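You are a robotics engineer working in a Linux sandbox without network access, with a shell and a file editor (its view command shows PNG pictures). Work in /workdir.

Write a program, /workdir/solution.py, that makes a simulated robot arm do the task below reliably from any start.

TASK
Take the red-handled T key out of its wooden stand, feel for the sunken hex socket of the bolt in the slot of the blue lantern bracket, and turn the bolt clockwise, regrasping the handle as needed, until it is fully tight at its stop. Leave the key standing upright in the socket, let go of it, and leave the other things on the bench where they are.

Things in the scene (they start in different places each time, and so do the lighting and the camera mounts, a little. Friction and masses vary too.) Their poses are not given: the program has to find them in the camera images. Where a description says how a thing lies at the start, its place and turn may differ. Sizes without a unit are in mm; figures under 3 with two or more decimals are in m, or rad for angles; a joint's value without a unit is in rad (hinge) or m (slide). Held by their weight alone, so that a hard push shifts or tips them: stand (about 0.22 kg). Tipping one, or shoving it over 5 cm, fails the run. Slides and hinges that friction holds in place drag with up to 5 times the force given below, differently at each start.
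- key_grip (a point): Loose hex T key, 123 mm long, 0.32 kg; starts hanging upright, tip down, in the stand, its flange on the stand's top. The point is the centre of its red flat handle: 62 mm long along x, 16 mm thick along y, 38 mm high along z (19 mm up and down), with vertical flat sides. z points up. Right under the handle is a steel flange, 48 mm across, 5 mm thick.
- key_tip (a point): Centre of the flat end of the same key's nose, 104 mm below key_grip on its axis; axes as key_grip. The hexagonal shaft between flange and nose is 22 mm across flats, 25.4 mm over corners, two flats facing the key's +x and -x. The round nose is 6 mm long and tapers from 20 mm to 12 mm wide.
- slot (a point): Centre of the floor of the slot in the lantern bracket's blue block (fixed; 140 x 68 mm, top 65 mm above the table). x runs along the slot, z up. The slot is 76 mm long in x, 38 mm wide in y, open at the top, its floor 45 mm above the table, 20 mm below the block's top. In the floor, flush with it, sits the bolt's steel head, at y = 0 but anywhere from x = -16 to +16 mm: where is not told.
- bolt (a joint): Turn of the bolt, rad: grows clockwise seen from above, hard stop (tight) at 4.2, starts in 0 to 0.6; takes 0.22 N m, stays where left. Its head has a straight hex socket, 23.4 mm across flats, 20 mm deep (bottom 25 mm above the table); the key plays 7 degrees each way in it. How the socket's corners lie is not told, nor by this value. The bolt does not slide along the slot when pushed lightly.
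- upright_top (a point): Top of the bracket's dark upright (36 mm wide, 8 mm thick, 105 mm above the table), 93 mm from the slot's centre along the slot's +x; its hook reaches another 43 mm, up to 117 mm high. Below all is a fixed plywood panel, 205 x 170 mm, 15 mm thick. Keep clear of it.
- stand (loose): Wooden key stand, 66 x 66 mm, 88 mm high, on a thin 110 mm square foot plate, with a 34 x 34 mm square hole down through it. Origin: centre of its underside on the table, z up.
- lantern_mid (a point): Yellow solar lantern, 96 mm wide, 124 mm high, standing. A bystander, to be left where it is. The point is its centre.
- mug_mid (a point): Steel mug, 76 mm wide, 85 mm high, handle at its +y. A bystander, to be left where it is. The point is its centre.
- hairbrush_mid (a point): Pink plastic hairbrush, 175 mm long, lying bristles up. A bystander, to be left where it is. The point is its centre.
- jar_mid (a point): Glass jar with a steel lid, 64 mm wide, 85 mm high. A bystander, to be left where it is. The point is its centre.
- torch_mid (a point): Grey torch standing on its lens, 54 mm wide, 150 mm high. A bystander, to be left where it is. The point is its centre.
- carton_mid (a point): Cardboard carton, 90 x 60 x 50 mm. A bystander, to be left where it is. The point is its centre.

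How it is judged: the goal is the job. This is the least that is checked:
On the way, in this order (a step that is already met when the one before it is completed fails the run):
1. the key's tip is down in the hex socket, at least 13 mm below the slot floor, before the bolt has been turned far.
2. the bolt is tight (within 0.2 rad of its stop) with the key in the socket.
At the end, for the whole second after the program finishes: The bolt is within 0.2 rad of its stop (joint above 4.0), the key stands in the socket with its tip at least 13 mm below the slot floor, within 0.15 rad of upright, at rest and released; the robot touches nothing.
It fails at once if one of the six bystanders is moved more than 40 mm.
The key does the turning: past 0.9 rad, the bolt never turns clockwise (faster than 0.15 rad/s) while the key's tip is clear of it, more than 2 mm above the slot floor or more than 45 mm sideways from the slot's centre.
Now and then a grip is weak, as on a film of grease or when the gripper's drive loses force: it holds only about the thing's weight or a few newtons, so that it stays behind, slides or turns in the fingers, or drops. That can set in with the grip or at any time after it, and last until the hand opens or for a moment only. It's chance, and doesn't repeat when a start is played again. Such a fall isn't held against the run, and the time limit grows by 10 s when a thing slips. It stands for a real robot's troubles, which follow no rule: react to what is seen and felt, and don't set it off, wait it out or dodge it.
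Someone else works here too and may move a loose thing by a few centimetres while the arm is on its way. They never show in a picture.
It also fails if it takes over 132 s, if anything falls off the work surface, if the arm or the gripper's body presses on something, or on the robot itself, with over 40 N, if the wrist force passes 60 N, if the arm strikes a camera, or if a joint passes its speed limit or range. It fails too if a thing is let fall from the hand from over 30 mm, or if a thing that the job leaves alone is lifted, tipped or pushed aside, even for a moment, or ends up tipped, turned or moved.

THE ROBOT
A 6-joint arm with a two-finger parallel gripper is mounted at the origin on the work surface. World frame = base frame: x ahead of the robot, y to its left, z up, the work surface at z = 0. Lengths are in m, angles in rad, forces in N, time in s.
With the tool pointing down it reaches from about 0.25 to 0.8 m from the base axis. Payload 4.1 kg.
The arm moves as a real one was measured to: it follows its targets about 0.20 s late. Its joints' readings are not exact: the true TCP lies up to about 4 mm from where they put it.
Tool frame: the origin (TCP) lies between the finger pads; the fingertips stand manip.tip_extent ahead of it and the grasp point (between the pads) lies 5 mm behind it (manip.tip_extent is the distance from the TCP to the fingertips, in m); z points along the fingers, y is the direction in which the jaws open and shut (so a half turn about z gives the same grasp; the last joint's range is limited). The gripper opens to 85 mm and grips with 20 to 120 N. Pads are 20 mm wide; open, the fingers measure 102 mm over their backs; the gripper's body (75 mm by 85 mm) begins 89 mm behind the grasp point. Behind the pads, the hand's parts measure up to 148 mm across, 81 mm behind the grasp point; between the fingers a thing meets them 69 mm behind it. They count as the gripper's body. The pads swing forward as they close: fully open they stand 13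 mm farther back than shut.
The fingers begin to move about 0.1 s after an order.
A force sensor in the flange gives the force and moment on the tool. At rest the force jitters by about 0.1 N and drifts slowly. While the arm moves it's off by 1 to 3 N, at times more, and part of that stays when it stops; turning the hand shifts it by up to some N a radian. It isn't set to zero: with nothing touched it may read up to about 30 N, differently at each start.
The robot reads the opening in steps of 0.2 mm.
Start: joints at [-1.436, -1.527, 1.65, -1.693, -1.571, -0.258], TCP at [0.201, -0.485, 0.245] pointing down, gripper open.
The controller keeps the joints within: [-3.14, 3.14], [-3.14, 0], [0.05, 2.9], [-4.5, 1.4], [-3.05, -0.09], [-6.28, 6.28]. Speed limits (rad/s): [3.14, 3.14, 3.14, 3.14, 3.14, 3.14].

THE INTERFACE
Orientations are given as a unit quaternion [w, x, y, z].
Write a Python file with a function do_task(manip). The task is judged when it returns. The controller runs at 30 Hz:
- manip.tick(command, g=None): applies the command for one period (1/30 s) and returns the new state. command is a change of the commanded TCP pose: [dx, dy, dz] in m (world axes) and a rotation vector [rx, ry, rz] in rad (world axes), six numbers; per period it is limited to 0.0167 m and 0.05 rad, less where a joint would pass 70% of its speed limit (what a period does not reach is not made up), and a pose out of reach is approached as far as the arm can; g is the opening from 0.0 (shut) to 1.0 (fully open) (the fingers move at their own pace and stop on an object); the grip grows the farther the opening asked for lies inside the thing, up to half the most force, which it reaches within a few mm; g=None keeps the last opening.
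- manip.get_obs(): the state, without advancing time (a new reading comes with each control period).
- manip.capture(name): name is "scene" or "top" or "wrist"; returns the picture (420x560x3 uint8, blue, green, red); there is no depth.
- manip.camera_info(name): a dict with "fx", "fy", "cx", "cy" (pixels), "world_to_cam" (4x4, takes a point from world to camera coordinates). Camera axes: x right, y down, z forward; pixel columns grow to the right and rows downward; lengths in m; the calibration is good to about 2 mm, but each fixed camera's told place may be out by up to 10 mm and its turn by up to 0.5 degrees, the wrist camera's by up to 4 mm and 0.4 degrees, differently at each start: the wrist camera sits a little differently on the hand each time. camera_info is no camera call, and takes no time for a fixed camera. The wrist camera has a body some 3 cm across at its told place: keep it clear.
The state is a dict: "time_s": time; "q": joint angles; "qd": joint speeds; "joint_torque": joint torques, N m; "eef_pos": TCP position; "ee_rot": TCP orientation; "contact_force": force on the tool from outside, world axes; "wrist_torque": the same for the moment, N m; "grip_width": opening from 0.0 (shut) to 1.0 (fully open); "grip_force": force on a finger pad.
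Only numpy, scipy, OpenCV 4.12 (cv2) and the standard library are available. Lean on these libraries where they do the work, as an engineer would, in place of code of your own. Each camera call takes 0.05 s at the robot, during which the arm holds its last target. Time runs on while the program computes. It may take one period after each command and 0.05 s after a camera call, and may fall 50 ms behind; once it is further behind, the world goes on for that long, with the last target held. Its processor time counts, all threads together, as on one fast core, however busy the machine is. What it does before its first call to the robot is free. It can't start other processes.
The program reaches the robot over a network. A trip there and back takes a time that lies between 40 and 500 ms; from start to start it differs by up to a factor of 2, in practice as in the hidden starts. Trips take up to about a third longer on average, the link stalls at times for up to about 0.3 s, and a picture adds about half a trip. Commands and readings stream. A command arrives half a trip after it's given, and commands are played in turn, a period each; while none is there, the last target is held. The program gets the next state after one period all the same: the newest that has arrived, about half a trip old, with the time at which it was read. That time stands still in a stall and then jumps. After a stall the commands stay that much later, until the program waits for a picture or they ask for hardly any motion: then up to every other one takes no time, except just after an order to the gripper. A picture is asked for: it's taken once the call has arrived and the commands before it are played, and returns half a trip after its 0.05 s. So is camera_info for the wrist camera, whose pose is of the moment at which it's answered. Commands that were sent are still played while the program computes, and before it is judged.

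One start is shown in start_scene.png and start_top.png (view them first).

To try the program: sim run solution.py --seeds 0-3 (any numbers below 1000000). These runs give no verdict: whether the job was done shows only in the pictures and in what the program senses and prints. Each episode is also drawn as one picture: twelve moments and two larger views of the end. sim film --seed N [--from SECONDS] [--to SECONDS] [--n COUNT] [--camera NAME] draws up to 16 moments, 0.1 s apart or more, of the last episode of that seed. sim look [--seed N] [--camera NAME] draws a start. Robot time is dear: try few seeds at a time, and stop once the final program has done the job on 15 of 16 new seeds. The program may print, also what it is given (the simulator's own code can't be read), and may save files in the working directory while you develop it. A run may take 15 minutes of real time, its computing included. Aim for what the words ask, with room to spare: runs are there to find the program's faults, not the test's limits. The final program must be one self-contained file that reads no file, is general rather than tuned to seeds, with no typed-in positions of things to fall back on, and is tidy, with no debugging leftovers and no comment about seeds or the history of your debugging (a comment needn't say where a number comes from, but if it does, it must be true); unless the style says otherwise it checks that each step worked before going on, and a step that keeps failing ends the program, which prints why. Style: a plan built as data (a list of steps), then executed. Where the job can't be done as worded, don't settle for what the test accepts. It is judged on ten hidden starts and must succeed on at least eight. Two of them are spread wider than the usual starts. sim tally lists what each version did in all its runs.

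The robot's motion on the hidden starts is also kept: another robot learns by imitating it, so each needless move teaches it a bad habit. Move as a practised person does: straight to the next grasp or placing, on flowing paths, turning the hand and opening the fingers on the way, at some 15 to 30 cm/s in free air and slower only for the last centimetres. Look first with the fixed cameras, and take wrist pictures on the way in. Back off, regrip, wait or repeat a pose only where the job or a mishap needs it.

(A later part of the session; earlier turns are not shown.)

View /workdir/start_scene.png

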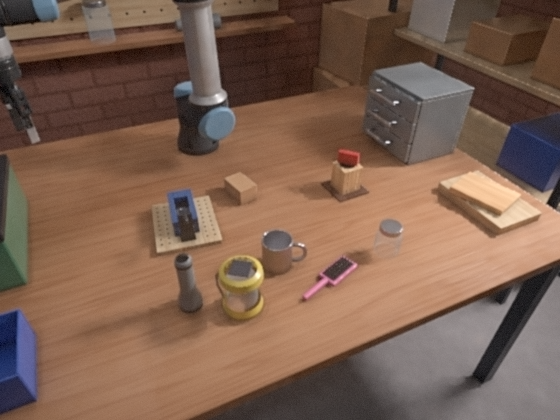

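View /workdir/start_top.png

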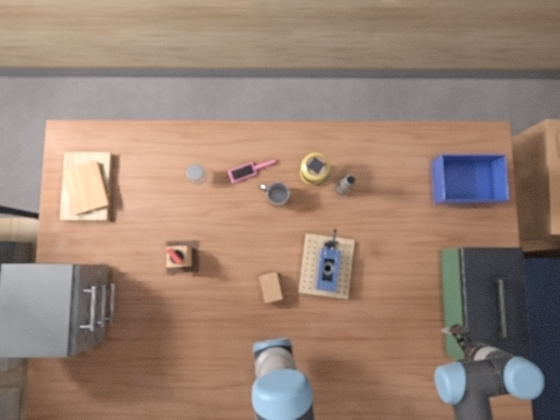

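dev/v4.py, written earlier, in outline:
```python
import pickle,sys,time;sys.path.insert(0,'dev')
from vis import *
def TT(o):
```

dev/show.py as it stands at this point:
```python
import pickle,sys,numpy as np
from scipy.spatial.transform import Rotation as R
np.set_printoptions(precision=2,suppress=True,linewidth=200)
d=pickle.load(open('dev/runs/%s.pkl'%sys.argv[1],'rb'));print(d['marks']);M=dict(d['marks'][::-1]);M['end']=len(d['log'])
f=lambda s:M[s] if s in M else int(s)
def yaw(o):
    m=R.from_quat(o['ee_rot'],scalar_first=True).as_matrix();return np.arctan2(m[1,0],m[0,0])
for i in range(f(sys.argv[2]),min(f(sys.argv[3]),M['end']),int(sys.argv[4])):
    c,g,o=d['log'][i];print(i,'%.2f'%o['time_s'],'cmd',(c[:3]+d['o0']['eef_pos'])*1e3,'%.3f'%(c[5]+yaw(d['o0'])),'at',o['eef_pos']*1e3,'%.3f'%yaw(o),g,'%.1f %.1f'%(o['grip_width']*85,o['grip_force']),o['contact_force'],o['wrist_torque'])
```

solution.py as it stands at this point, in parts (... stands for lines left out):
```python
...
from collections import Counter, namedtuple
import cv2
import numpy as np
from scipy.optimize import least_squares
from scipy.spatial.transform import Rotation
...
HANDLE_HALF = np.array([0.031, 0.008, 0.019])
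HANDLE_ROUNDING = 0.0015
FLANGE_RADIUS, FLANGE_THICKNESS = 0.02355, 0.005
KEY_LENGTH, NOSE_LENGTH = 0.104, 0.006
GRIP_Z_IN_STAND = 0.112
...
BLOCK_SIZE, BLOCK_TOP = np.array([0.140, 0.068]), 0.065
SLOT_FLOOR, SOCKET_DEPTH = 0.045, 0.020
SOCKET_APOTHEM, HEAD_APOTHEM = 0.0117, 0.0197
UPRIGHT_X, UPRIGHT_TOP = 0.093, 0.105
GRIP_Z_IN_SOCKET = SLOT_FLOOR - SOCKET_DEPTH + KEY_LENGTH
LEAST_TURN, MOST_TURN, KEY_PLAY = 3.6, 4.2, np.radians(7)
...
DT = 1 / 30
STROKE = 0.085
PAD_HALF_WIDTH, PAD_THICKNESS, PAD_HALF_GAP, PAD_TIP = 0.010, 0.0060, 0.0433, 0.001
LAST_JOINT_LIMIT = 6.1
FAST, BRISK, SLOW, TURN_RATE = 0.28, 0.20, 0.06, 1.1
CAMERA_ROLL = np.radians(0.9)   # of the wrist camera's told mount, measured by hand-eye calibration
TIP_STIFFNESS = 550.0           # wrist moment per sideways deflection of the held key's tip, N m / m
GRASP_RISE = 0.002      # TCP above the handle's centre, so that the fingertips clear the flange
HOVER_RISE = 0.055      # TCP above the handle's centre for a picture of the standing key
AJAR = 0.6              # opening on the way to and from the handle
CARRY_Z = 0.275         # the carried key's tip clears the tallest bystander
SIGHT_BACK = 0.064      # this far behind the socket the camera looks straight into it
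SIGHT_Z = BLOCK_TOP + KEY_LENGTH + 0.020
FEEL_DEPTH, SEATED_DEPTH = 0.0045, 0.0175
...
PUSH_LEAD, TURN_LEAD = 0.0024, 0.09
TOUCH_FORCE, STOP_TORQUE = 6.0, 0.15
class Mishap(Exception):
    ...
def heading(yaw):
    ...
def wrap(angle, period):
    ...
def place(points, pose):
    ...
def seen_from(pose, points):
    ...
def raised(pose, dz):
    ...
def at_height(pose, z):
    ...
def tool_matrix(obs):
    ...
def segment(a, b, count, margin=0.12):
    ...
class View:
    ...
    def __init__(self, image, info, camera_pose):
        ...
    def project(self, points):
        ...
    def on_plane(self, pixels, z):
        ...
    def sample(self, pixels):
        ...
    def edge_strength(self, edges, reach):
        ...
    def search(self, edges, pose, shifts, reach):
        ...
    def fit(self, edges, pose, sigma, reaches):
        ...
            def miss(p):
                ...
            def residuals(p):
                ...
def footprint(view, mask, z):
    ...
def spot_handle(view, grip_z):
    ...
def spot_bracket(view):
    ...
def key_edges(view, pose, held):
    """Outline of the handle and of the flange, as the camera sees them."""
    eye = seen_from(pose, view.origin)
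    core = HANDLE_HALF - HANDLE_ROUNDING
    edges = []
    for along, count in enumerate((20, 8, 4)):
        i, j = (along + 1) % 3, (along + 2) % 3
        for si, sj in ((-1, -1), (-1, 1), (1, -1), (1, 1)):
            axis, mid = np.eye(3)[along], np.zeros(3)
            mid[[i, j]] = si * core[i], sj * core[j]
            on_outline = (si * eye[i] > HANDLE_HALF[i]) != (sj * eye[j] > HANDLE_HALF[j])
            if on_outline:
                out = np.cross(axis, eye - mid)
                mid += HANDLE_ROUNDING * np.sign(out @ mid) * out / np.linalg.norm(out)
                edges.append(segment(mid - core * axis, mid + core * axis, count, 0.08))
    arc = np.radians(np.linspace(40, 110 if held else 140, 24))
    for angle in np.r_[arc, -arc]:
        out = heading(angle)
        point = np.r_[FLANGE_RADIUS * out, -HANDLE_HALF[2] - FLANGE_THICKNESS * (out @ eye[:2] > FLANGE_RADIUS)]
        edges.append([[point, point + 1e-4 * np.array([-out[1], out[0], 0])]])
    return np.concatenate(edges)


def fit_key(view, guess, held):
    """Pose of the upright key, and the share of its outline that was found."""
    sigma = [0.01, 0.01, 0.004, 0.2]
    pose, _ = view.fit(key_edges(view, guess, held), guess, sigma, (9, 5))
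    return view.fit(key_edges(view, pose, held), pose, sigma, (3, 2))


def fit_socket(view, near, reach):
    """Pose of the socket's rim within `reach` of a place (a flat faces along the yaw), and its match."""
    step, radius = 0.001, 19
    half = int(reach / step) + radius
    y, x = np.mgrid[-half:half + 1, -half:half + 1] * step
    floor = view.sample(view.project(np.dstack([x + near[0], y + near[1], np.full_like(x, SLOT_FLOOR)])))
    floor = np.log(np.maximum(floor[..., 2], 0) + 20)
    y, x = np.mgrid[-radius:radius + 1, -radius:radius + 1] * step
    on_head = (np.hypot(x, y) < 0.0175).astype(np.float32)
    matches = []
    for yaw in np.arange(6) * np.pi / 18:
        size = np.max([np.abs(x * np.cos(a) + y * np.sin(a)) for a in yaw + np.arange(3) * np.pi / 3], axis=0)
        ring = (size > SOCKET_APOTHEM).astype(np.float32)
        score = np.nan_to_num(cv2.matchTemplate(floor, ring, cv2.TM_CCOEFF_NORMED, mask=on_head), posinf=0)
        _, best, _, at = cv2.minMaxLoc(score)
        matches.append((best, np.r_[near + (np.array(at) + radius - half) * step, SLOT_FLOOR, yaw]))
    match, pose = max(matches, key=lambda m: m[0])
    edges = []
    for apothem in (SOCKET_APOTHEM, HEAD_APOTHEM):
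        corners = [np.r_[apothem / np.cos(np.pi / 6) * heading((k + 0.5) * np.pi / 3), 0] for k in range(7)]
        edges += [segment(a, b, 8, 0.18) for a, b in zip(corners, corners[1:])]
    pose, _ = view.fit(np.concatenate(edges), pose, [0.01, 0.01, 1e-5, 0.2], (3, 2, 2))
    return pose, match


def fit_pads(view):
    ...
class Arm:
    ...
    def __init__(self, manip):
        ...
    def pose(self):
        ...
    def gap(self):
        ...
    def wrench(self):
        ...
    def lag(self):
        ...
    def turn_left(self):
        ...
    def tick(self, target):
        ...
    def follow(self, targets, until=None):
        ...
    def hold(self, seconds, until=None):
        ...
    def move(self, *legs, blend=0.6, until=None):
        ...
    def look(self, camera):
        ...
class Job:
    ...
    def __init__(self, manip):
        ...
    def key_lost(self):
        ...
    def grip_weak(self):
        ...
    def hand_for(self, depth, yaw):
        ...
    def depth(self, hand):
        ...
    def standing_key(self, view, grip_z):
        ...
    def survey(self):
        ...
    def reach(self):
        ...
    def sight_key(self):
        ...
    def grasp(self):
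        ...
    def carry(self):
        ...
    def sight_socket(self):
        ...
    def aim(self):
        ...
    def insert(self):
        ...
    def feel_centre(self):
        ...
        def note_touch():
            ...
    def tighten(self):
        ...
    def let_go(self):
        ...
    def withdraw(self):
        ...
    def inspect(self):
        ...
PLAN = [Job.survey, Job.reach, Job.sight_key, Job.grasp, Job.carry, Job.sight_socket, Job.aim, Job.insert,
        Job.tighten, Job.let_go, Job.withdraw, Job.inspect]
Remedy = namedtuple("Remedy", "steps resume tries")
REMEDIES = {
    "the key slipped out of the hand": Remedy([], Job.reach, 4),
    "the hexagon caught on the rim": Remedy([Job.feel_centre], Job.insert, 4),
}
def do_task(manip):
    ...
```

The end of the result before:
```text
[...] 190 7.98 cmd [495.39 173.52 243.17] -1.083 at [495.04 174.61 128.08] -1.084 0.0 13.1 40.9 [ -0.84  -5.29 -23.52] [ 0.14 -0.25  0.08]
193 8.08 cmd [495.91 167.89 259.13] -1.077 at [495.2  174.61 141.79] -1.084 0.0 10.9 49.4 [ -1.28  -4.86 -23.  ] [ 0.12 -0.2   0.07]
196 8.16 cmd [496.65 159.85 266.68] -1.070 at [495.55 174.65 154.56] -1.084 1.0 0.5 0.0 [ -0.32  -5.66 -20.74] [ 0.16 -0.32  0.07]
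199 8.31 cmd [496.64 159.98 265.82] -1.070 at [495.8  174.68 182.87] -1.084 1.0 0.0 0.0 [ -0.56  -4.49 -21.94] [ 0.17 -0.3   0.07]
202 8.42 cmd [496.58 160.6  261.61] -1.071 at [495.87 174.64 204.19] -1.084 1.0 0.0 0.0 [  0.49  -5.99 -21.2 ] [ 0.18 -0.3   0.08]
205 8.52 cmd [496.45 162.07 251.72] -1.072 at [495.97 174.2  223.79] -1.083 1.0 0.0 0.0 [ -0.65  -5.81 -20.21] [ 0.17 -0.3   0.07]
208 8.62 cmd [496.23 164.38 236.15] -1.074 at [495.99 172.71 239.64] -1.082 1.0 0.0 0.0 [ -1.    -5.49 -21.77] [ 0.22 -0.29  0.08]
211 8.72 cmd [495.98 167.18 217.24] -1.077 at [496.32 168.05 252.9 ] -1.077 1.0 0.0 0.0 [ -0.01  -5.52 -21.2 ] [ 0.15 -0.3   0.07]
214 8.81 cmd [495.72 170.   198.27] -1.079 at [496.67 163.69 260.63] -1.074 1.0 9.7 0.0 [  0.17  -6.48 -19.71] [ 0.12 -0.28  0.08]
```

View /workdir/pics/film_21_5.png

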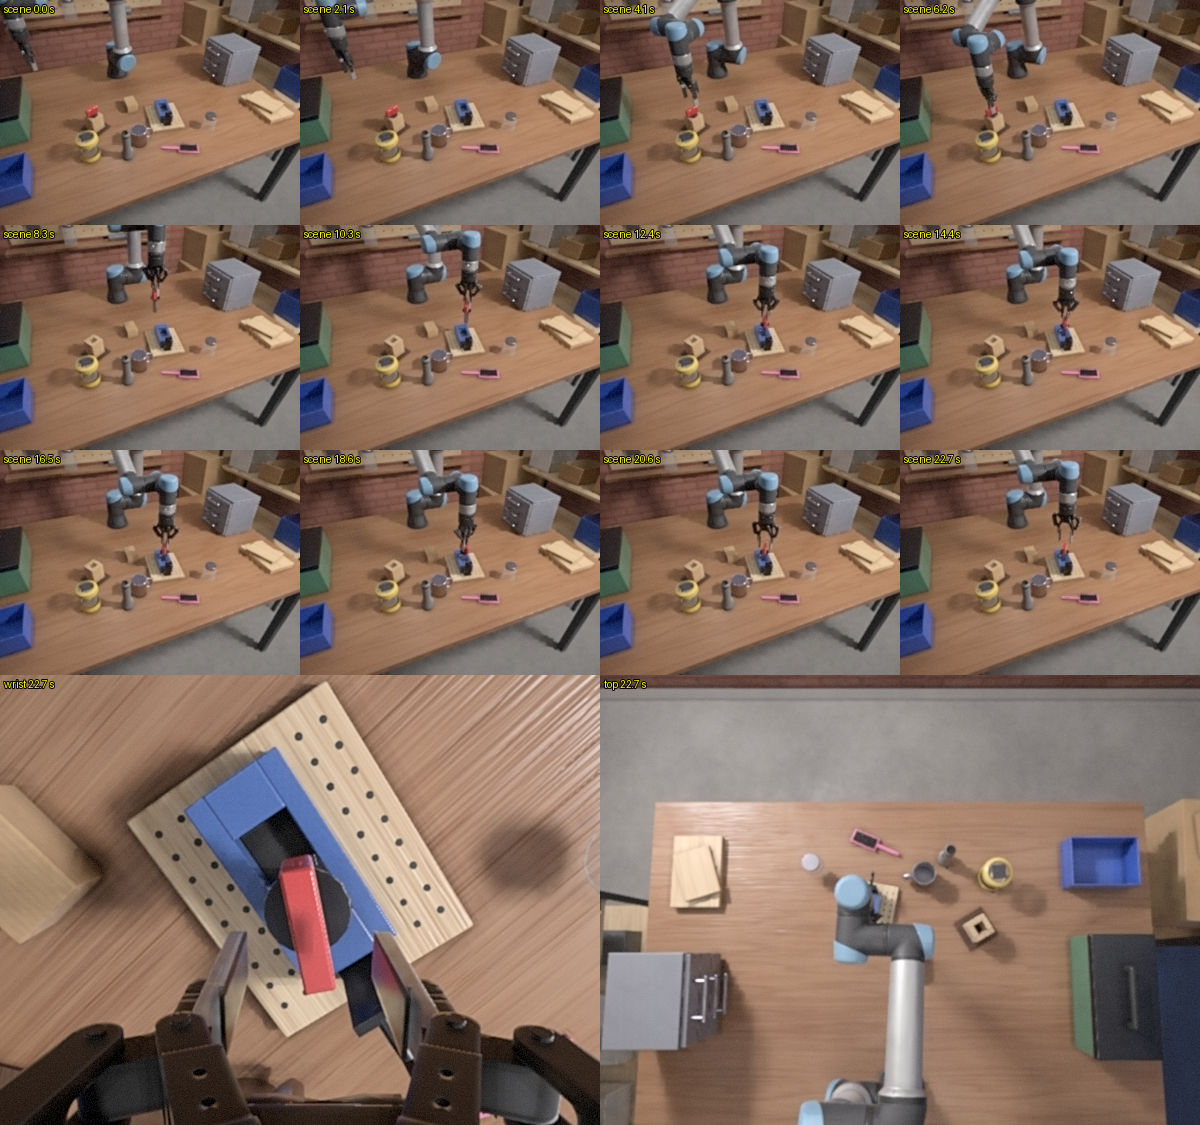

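```bash
cd /workdir; cat > dev/plot.py <<'E'
import pickle,sys,numpy as np,cv2
from scipy.spatial.transform import Rotation as R
np.set_printoptions(precision=3,suppress=True,linewidth=200)
rows=[]
for n in sys.argv[1:]:
    d=pickle.load(open(n if '/' in n else 'dev/runs/%s.pkl'%n,'rb'));M=dict(d['marks'][::-1])
    if 'tighten' not in M: continue
    L=d['log'][M['tighten']:]
    q=np.array([o['q'][5] for _,_,o in L]);q-=q[0];mz=np.array([o['wrist_torque'][2] for _,_,o in L]);jt=np.array([o['joint_torque'][5] for _,_,o in L]);gf=np.array([o['grip_force'] for _,_,o in L])
    m=(q>.5)&(q<3.4);A=np.c_[np.ones(len(q)),np.cos(q),np.sin(q)]
    if m.sum()>10:
        c=np.linalg.lstsq(A[m],mz[m],rcond=None)[0];print(n,c,(mz-A@c)[m].std())
    else: c=np.zeros(3)
    im=np.full((300,900,3),255,np.uint8)
    for y in np.arange(-.5,2,.5):cv2.line(im,(0,int(230-y*110)),(900,int(230-y*110)),(200,200,200))
    for x in range(5):cv2.line(im,(x*180,0),(x*180,300),(200,200,200))
    for v,col in((mz-mz[0],(0,0,255)),(jt,(255,0,0)),((gf-60)/5,(0,160,0)),(mz-A@c,(0,0,0))):
        cv2.polylines(im,[np.c_[q*180,230-v*110].astype(np.int32)],False,col,1,cv2.LINE_AA)
    cv2.putText(im,n,(5,15),0,.5,(0,0,0));rows.append(im)
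if len(rows)%2:rows.append(rows[0]*0)
cv2.imwrite('dev/a.png',np.vstack([np.hstack(rows[i:i+2]) for i in range(0,len(rows),2)]))
E
python3 dev/plot.py b_76_240 b_68_8 c_21_62 c_6_206 c_68_8 c_170_51 c_32_33
```

View /workdir/dev/a.png

```text
b_76_240 [0.913 0.061 0.058] 0.005322912559644366
b_68_8 [0.347 0.013 0.046] 0.0052651405810534785
c_21_62 [ 0.527 -0.145  0.047] 0.005733563279438721
c_6_206 [0.334 0.032 0.071] 0.007468606790664134
c_68_8 [0.346 0.012 0.05 ] 0.004918781178957052
c_170_51 [ 0.667 -0.09   0.124] 0.005149526780130276
c_32_33 [ 0.987  0.112 -0.838] 0.010277139492415337
```

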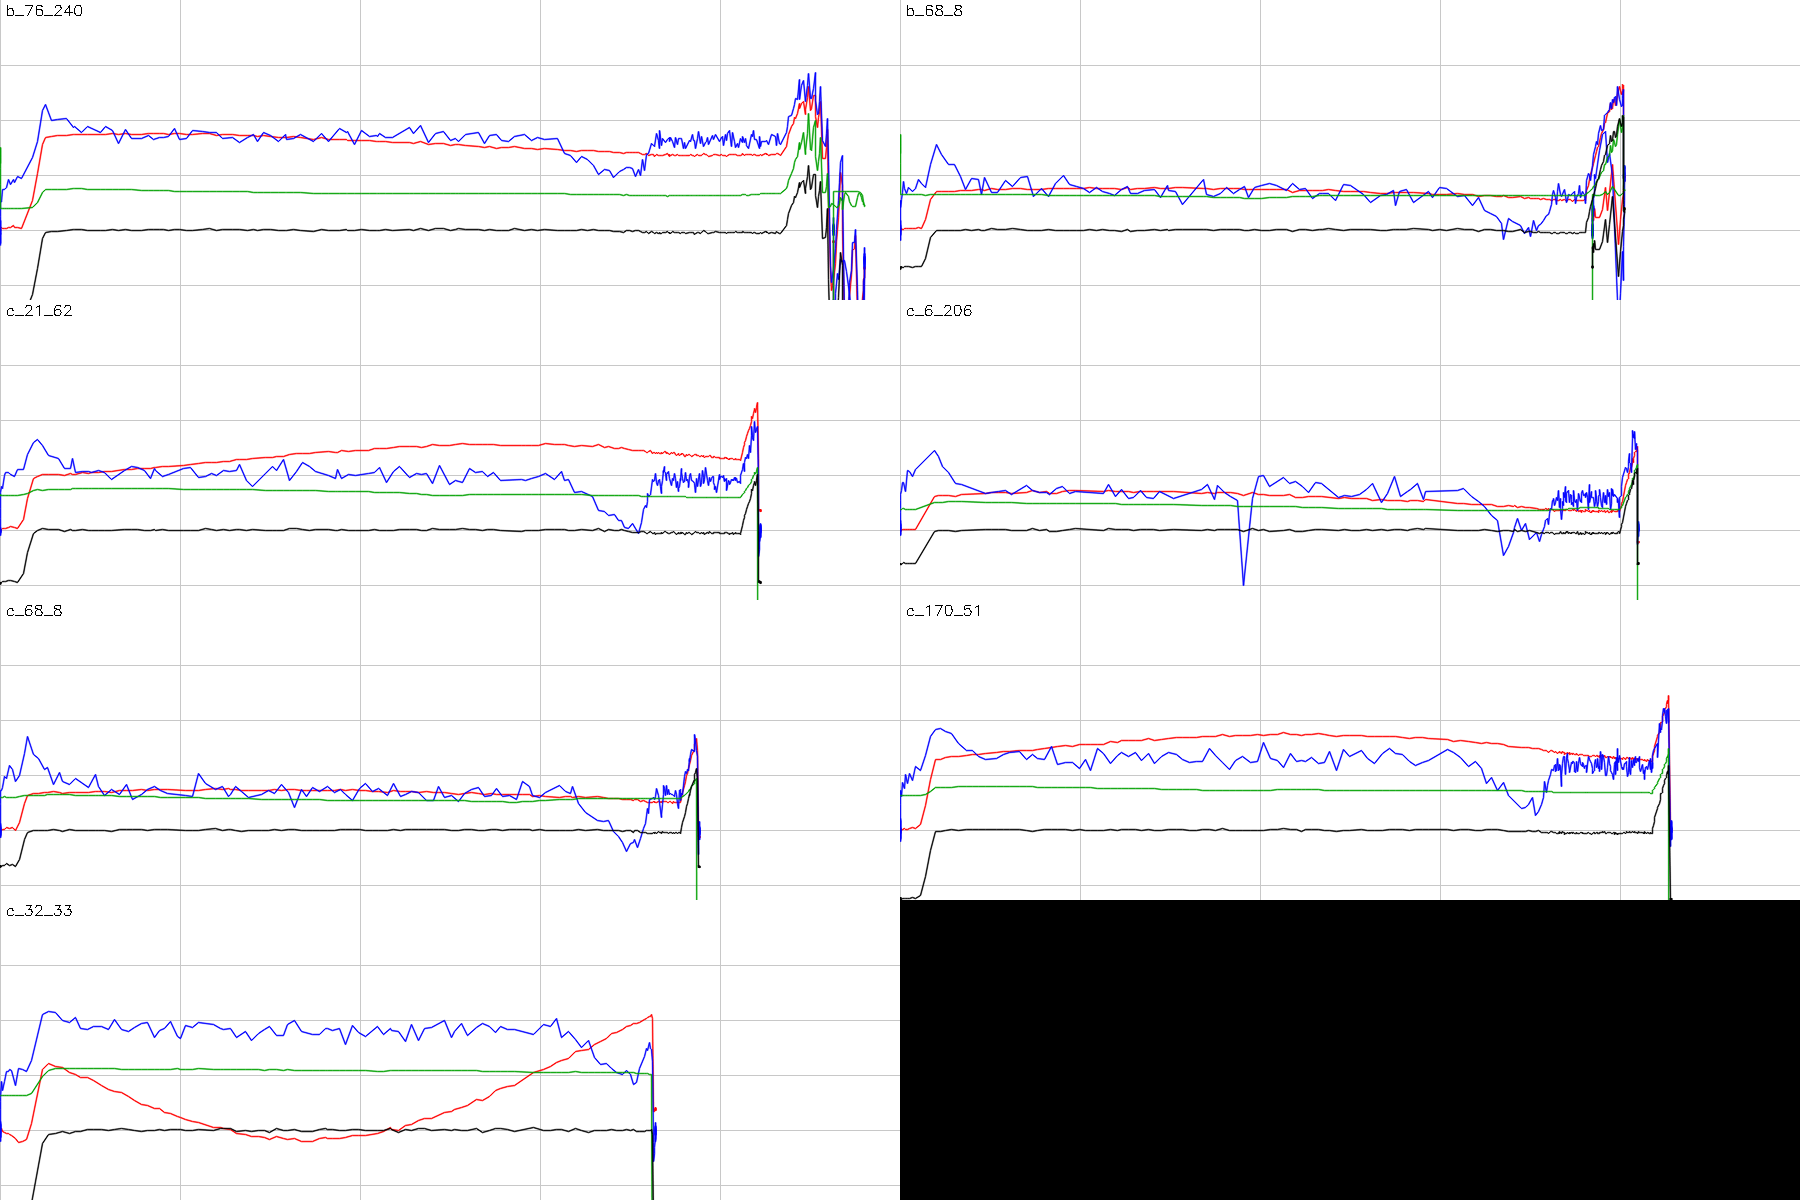

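```bash
cd /workdir; cat > dev/ev.py <<'E'
import pickle,sys,glob,time;sys.path.insert(0,'dev');sys.path.insert(0,'.')
from v4 import draw,mm
import solution as S
from solution import *
np.set_printoptions(precision=2,suppress=True,linewidth=220)
def load(n):
    d=pickle.load(open(n,'rb'));info,o=d['info']['wrist'];X=np.linalg.inv(info['world_to_cam']@tool_matrix(o));X[:3,:3]=Rotation.from_euler('z',CAMERA_ROLL).as_matrix()@X[:3,:3]
    def step(i):return [m for m,k in d['marks'] if k<i or k==0][-1]
    P={}
    for p in d['pics']:
        if p['cam']=='wrist':P.setdefault(step(p['i']),[]).append(p)
    return d,info,X,P
def hand(o):
    T=tool_matrix(o);return np.r_[T[:3,3],np.arctan2(T[1,0],T[0,0])]
if __name__=='__main__':
  ims=[];D=[]
  for n in sorted(sum([glob.glob('dev/runs/%s*'%a) for a in sys.argv[1:]],[])):
    d,info,X,P=load(n)
    if 'sight_socket' not in P:continue
    pads,q=fit_pads(View(P['sight_key'][0]['im'],info,X));X[:3,3]-=pads[:3]
    p=P['sight_key'][-1];v=View(p['im'],info,tool_matrix(p['o'])@X);k,kq=fit_key(v,spot_handle(v,.112),False);b=k[2]-.112;ims.append(draw(v,330))
    p=P['sight_socket'][0];v=View(p['im'],info,tool_matrix(p['o'])@X);h=hand(p['o']);k,hq=fit_key(v,raised(h,b-.002),True);ims.append(draw(v,330))
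    e=(seen_from(h,k[:3])-[0,0,b-.002])*1e3;D.append(e)
    print(n[9:],'pads',mm(pads),round(q,2),'bias %.1f'%(b*1e3),round(kq,2),'held',e,'%.1f'%np.degrees(k[3]-h[3]),round(hq,2))
  print(np.median(D,0),np.std(D,0))
  ims=ims[:30]
  while len(ims)%6:ims.append(ims[0]*0)
  cv2.imwrite('dev/a.png',np.vstack([np.hstack(ims[i:i+6]) for i in range(0,len(ims),6)]))
E
python3 dev/ev.py a b c
```

View /workdir/dev/a.png

```text
a_21_62.pkl pads [-1.46 -4.03 -0.39 -0.21] 0.82 bias -0.8 0.71 held [-1.04 -0.61 -0.24] -0.5 0.72
a_68_8.pkl pads [ 0.3  -0.83 -3.79  0.42] 0.77 bias -2.7 0.81 held [-0.55 -0.16 -0.42] 0.0 0.71
a_6_206.pkl pads [-2.81 -0.36 -1.79  0.57] 0.84 bias -4.9 0.79 held [-0.22 -0.37 -0.2 ] 0.4 0.7
a_76_240.pkl pads [-1.76 -0.32 -1.36 -0.06] 0.71 bias -0.2 0.85 held [-0.08 -0.28 -0.71] -0.9 0.64
b_21_62.pkl pads [-1.46 -4.03 -0.39 -0.21] 0.82 bias -0.8 0.71 held [-1.09 -0.47 -3.72] -0.5 0.76
b_68_8.pkl pads [ 0.3  -0.83 -3.79  0.42] 0.77 bias -2.7 0.81 held [-0.39 -0.16 -0.1 ] -0.0 0.73
b_76_240.pkl pads [-1.76 -0.32 -1.36 -0.06] 0.71 bias -0.2 0.85 held [ 0.04 -0.33 -0.64] -0.9 0.65
c_170_51.pkl pads [ 0.79 -0.75  1.17  0.28] 0.71 bias -3.8 0.79 held [-0.35 -0.08  0.5 ] 0.4 0.79
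c_21_62.pkl pads [-1.21 -4.01 -0.4  -0.3 ] 0.83 bias -0.3 0.68 held [-0.85 -0.56 -0.33] -0.5 0.71
c_32_33.pkl pads [ 2.74  0.21 -0.1   1.21] 0.78 bias -4.0 0.77 held [-0.09 -0.17 -0.03] 0.8 0.78
c_68_8.pkl pads [ 0.28 -0.84 -3.78  0.44] 0.79 bias -3.1 0.81 held [-0.69 -0.1  -0.21] 0.0 0.71
c_6_206.pkl pads [-2.84 -0.34 -1.77  0.58] 0.8 bias -4.6 0.79 held [-0.45 -0.28 -0.2 ] 1.1 0.73
c_76_240.pkl pads [-1.78 -0.41 -1.47 -0.2 ] 0.67 bias 0.1 0.79 held [-0.57 -0.75 -3.11] 0.9 0.59
[-0.45 -0.28 -0.24] [0.35 0.2  1.19]
```

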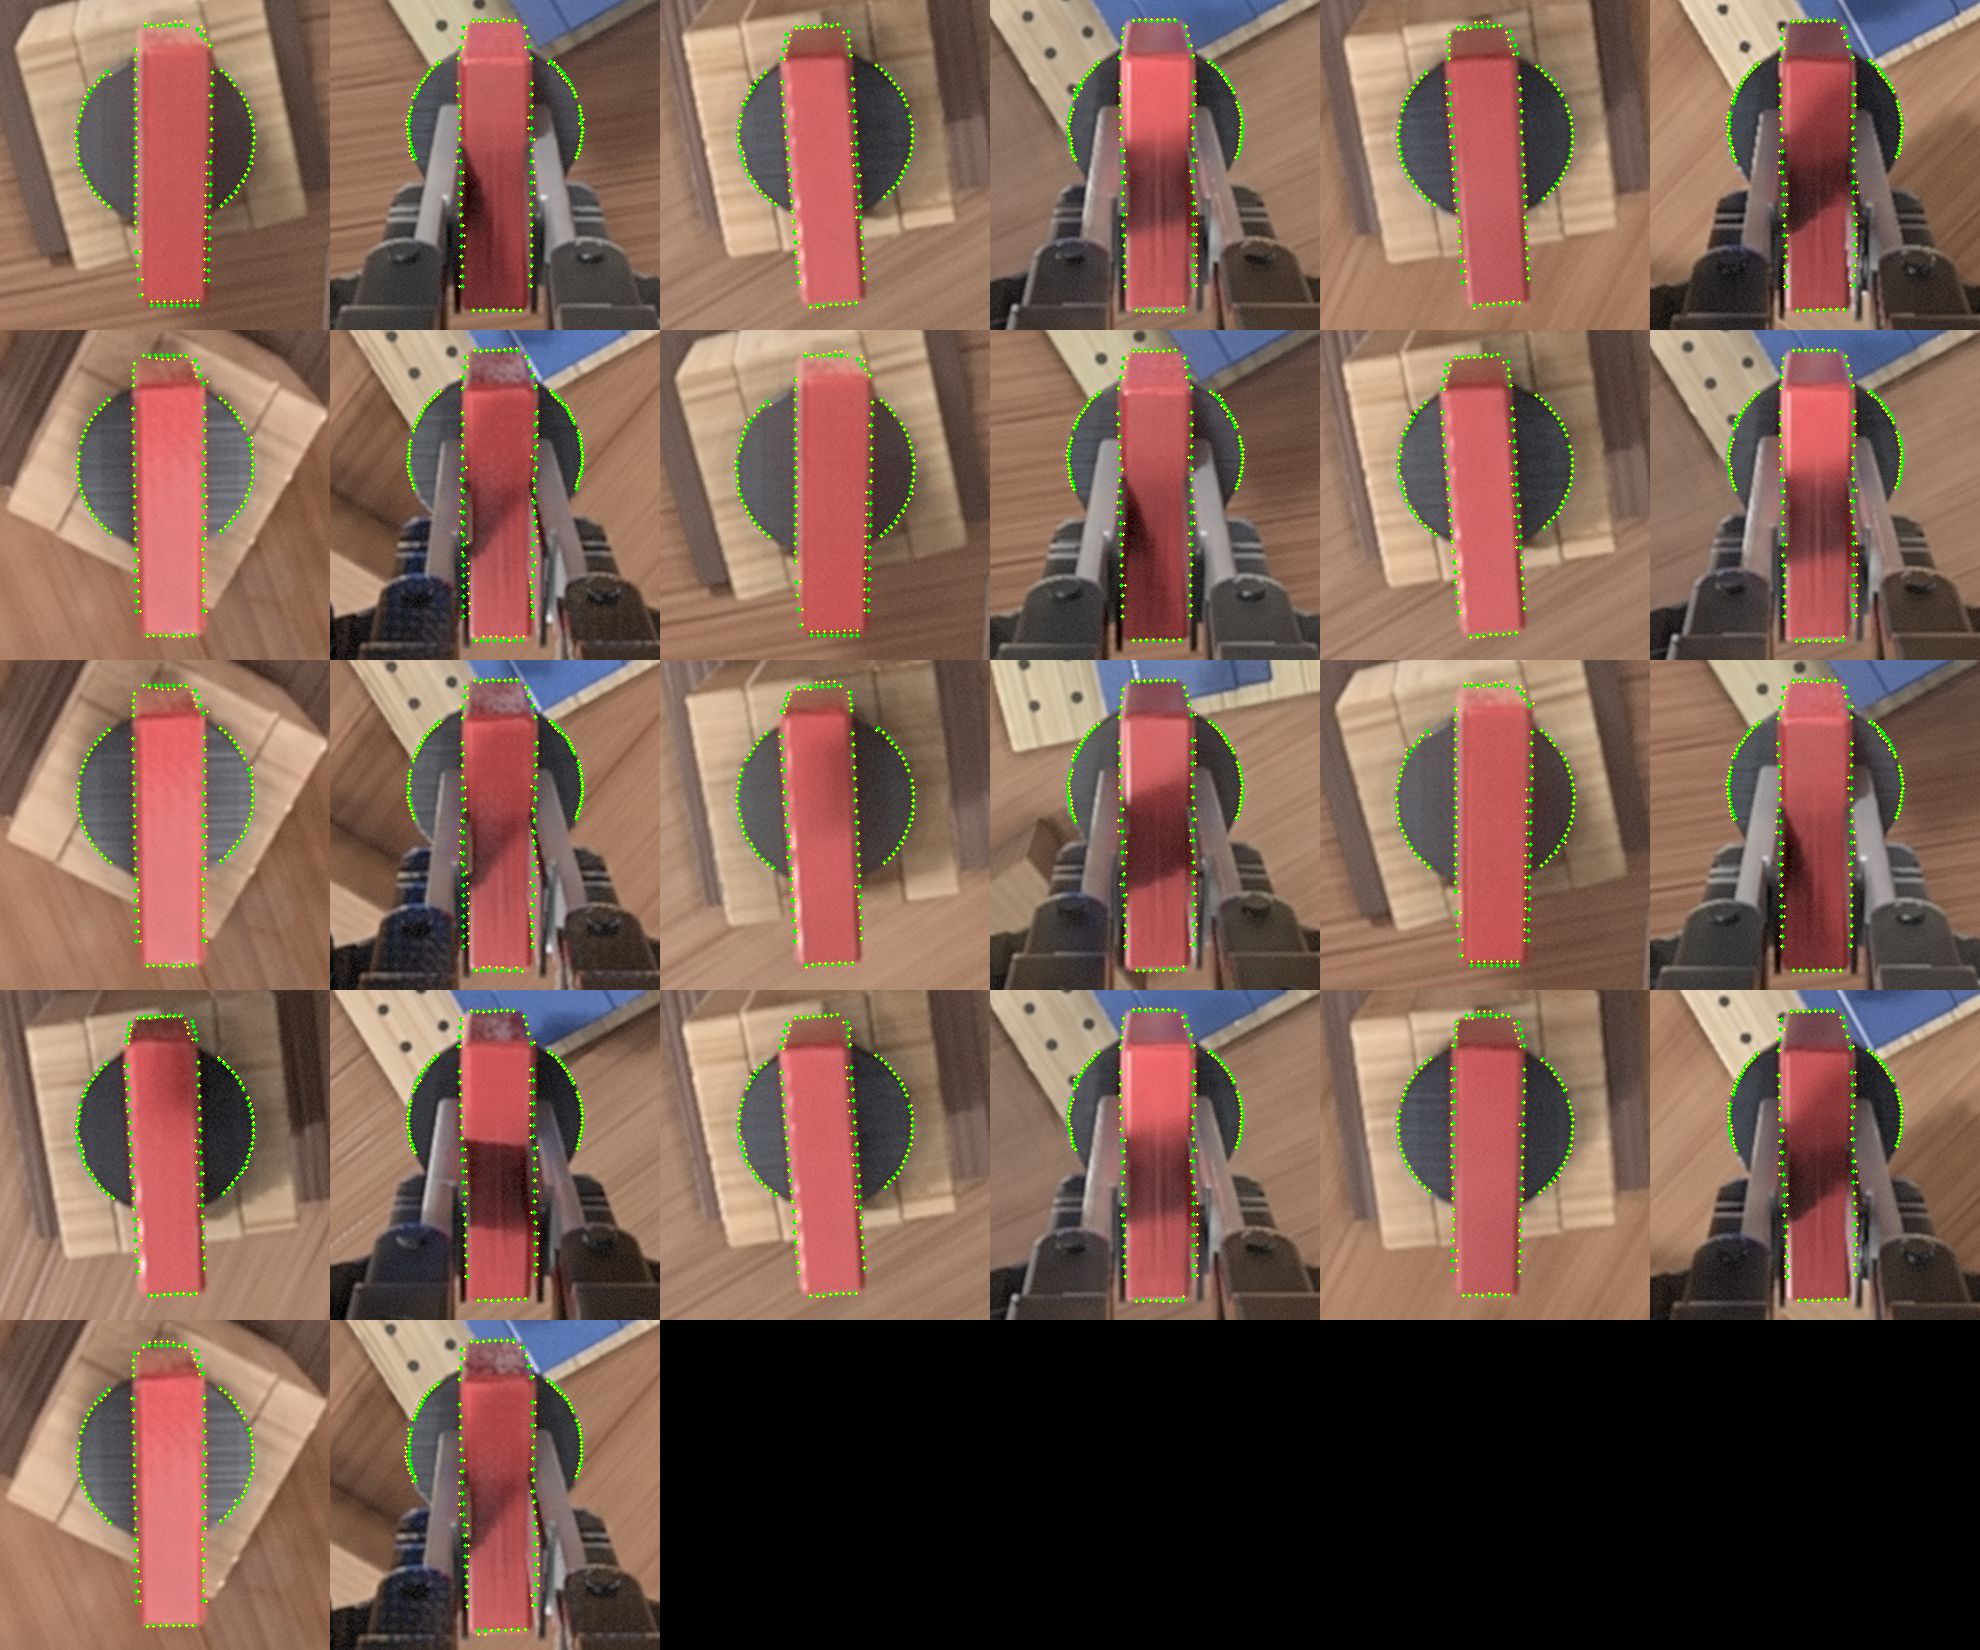

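```bash
cd /workdir; python3 - <<'E'
s=open('solution.py').read()
def rep(a,b):
    global s
    assert s.count(a)==1,a
    s=s.replace(a,b)
def between(a,b,new):
    global s
    i=s.index(a);j=s.index(b,i);s=s[:i]+new+s[j:]
rep("enumerate((20, 8, 4))","enumerate((0 if held else 20, 12, 3))")
rep("            if on_outline:","            if on_outline and count:")
between("def fit_key","def fit_socket",'''def fit_key(view, guess, held):
    """Pose of the upright key, and the share of its outline that was found."""
    sigma = [0.01, 0.01, 0.004, 0.004 if held else 0.2]
    pose, _ = view.fit(key_edges(view, guess, held), guess, sigma, (4,) if held else (9, 5))
    return view.fit(key_edges(view, pose, held), pose, sigma, (3, 2))


''')
open('solution.py','w').write(s)
E
python3 dev/ev.py a b c
```

```text
a_21_62.pkl pads [-1.46 -4.03 -0.39 -0.21] 0.82 bias -3.1 0.71 held [-1.42 -0.33  1.61] -0.4 0.86
a_68_8.pkl pads [ 0.3  -0.83 -3.79  0.42] 0.77 bias -2.8 0.85 held [-0.48  0.04 -0.05] -0.5 0.88
a_6_206.pkl pads [-2.81 -0.36 -1.79  0.57] 0.84 bias -5.1 0.81 held [-0.26 -0.33 -0.08] 0.0 0.91
a_76_240.pkl pads [-1.76 -0.32 -1.36 -0.06] 0.71 bias -0.0 0.81 held [-0.39 -0.51 -2.87] -0.2 0.74
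b_21_62.pkl pads [-1.46 -4.03 -0.39 -0.21] 0.82 bias -3.1 0.71 held [-1.27 -0.32 -1.64] -0.3 0.87
b_68_8.pkl pads [ 0.3  -0.83 -3.79  0.42] 0.77 bias -2.8 0.85 held [-0.48  0.01 -0.08] -0.5 0.88
b_76_240.pkl pads [-1.76 -0.32 -1.36 -0.06] 0.71 bias -0.0 0.81 held [-0.35 -0.55 -2.8 ] -0.3 0.77
c_170_51.pkl pads [ 0.79 -0.75  1.17  0.28] 0.71 bias -4.2 0.75 held [-0.24  0.05  1.22] -0.1 0.92
c_21_62.pkl pads [-1.21 -4.01 -0.4  -0.3 ] 0.83 bias -2.8 0.66 held [-1.   -0.41  1.86] -0.2 0.86
c_32_33.pkl pads [ 2.74  0.21 -0.1   1.21] 0.78 bias -4.2 0.81 held [-0.11 -0.11  0.09] -0.0 0.94
c_68_8.pkl pads [ 0.28 -0.84 -3.78  0.44] 0.79 bias -2.9 0.84 held [-0.47  0.03 -0.07] -0.4 0.91
c_6_206.pkl pads [-2.84 -0.34 -1.77  0.58] 0.8 bias -4.9 0.78 held [-0.57 -0.28 -0.13] 0.0 0.87
c_76_240.pkl pads [-1.78 -0.41 -1.47 -0.2 ] 0.67 bias -0.1 0.76 held [-0.11 -0.4  -0.62] -0.2 0.87
[-0.47 -0.32 -0.08] [0.4  0.21 1.41]
```

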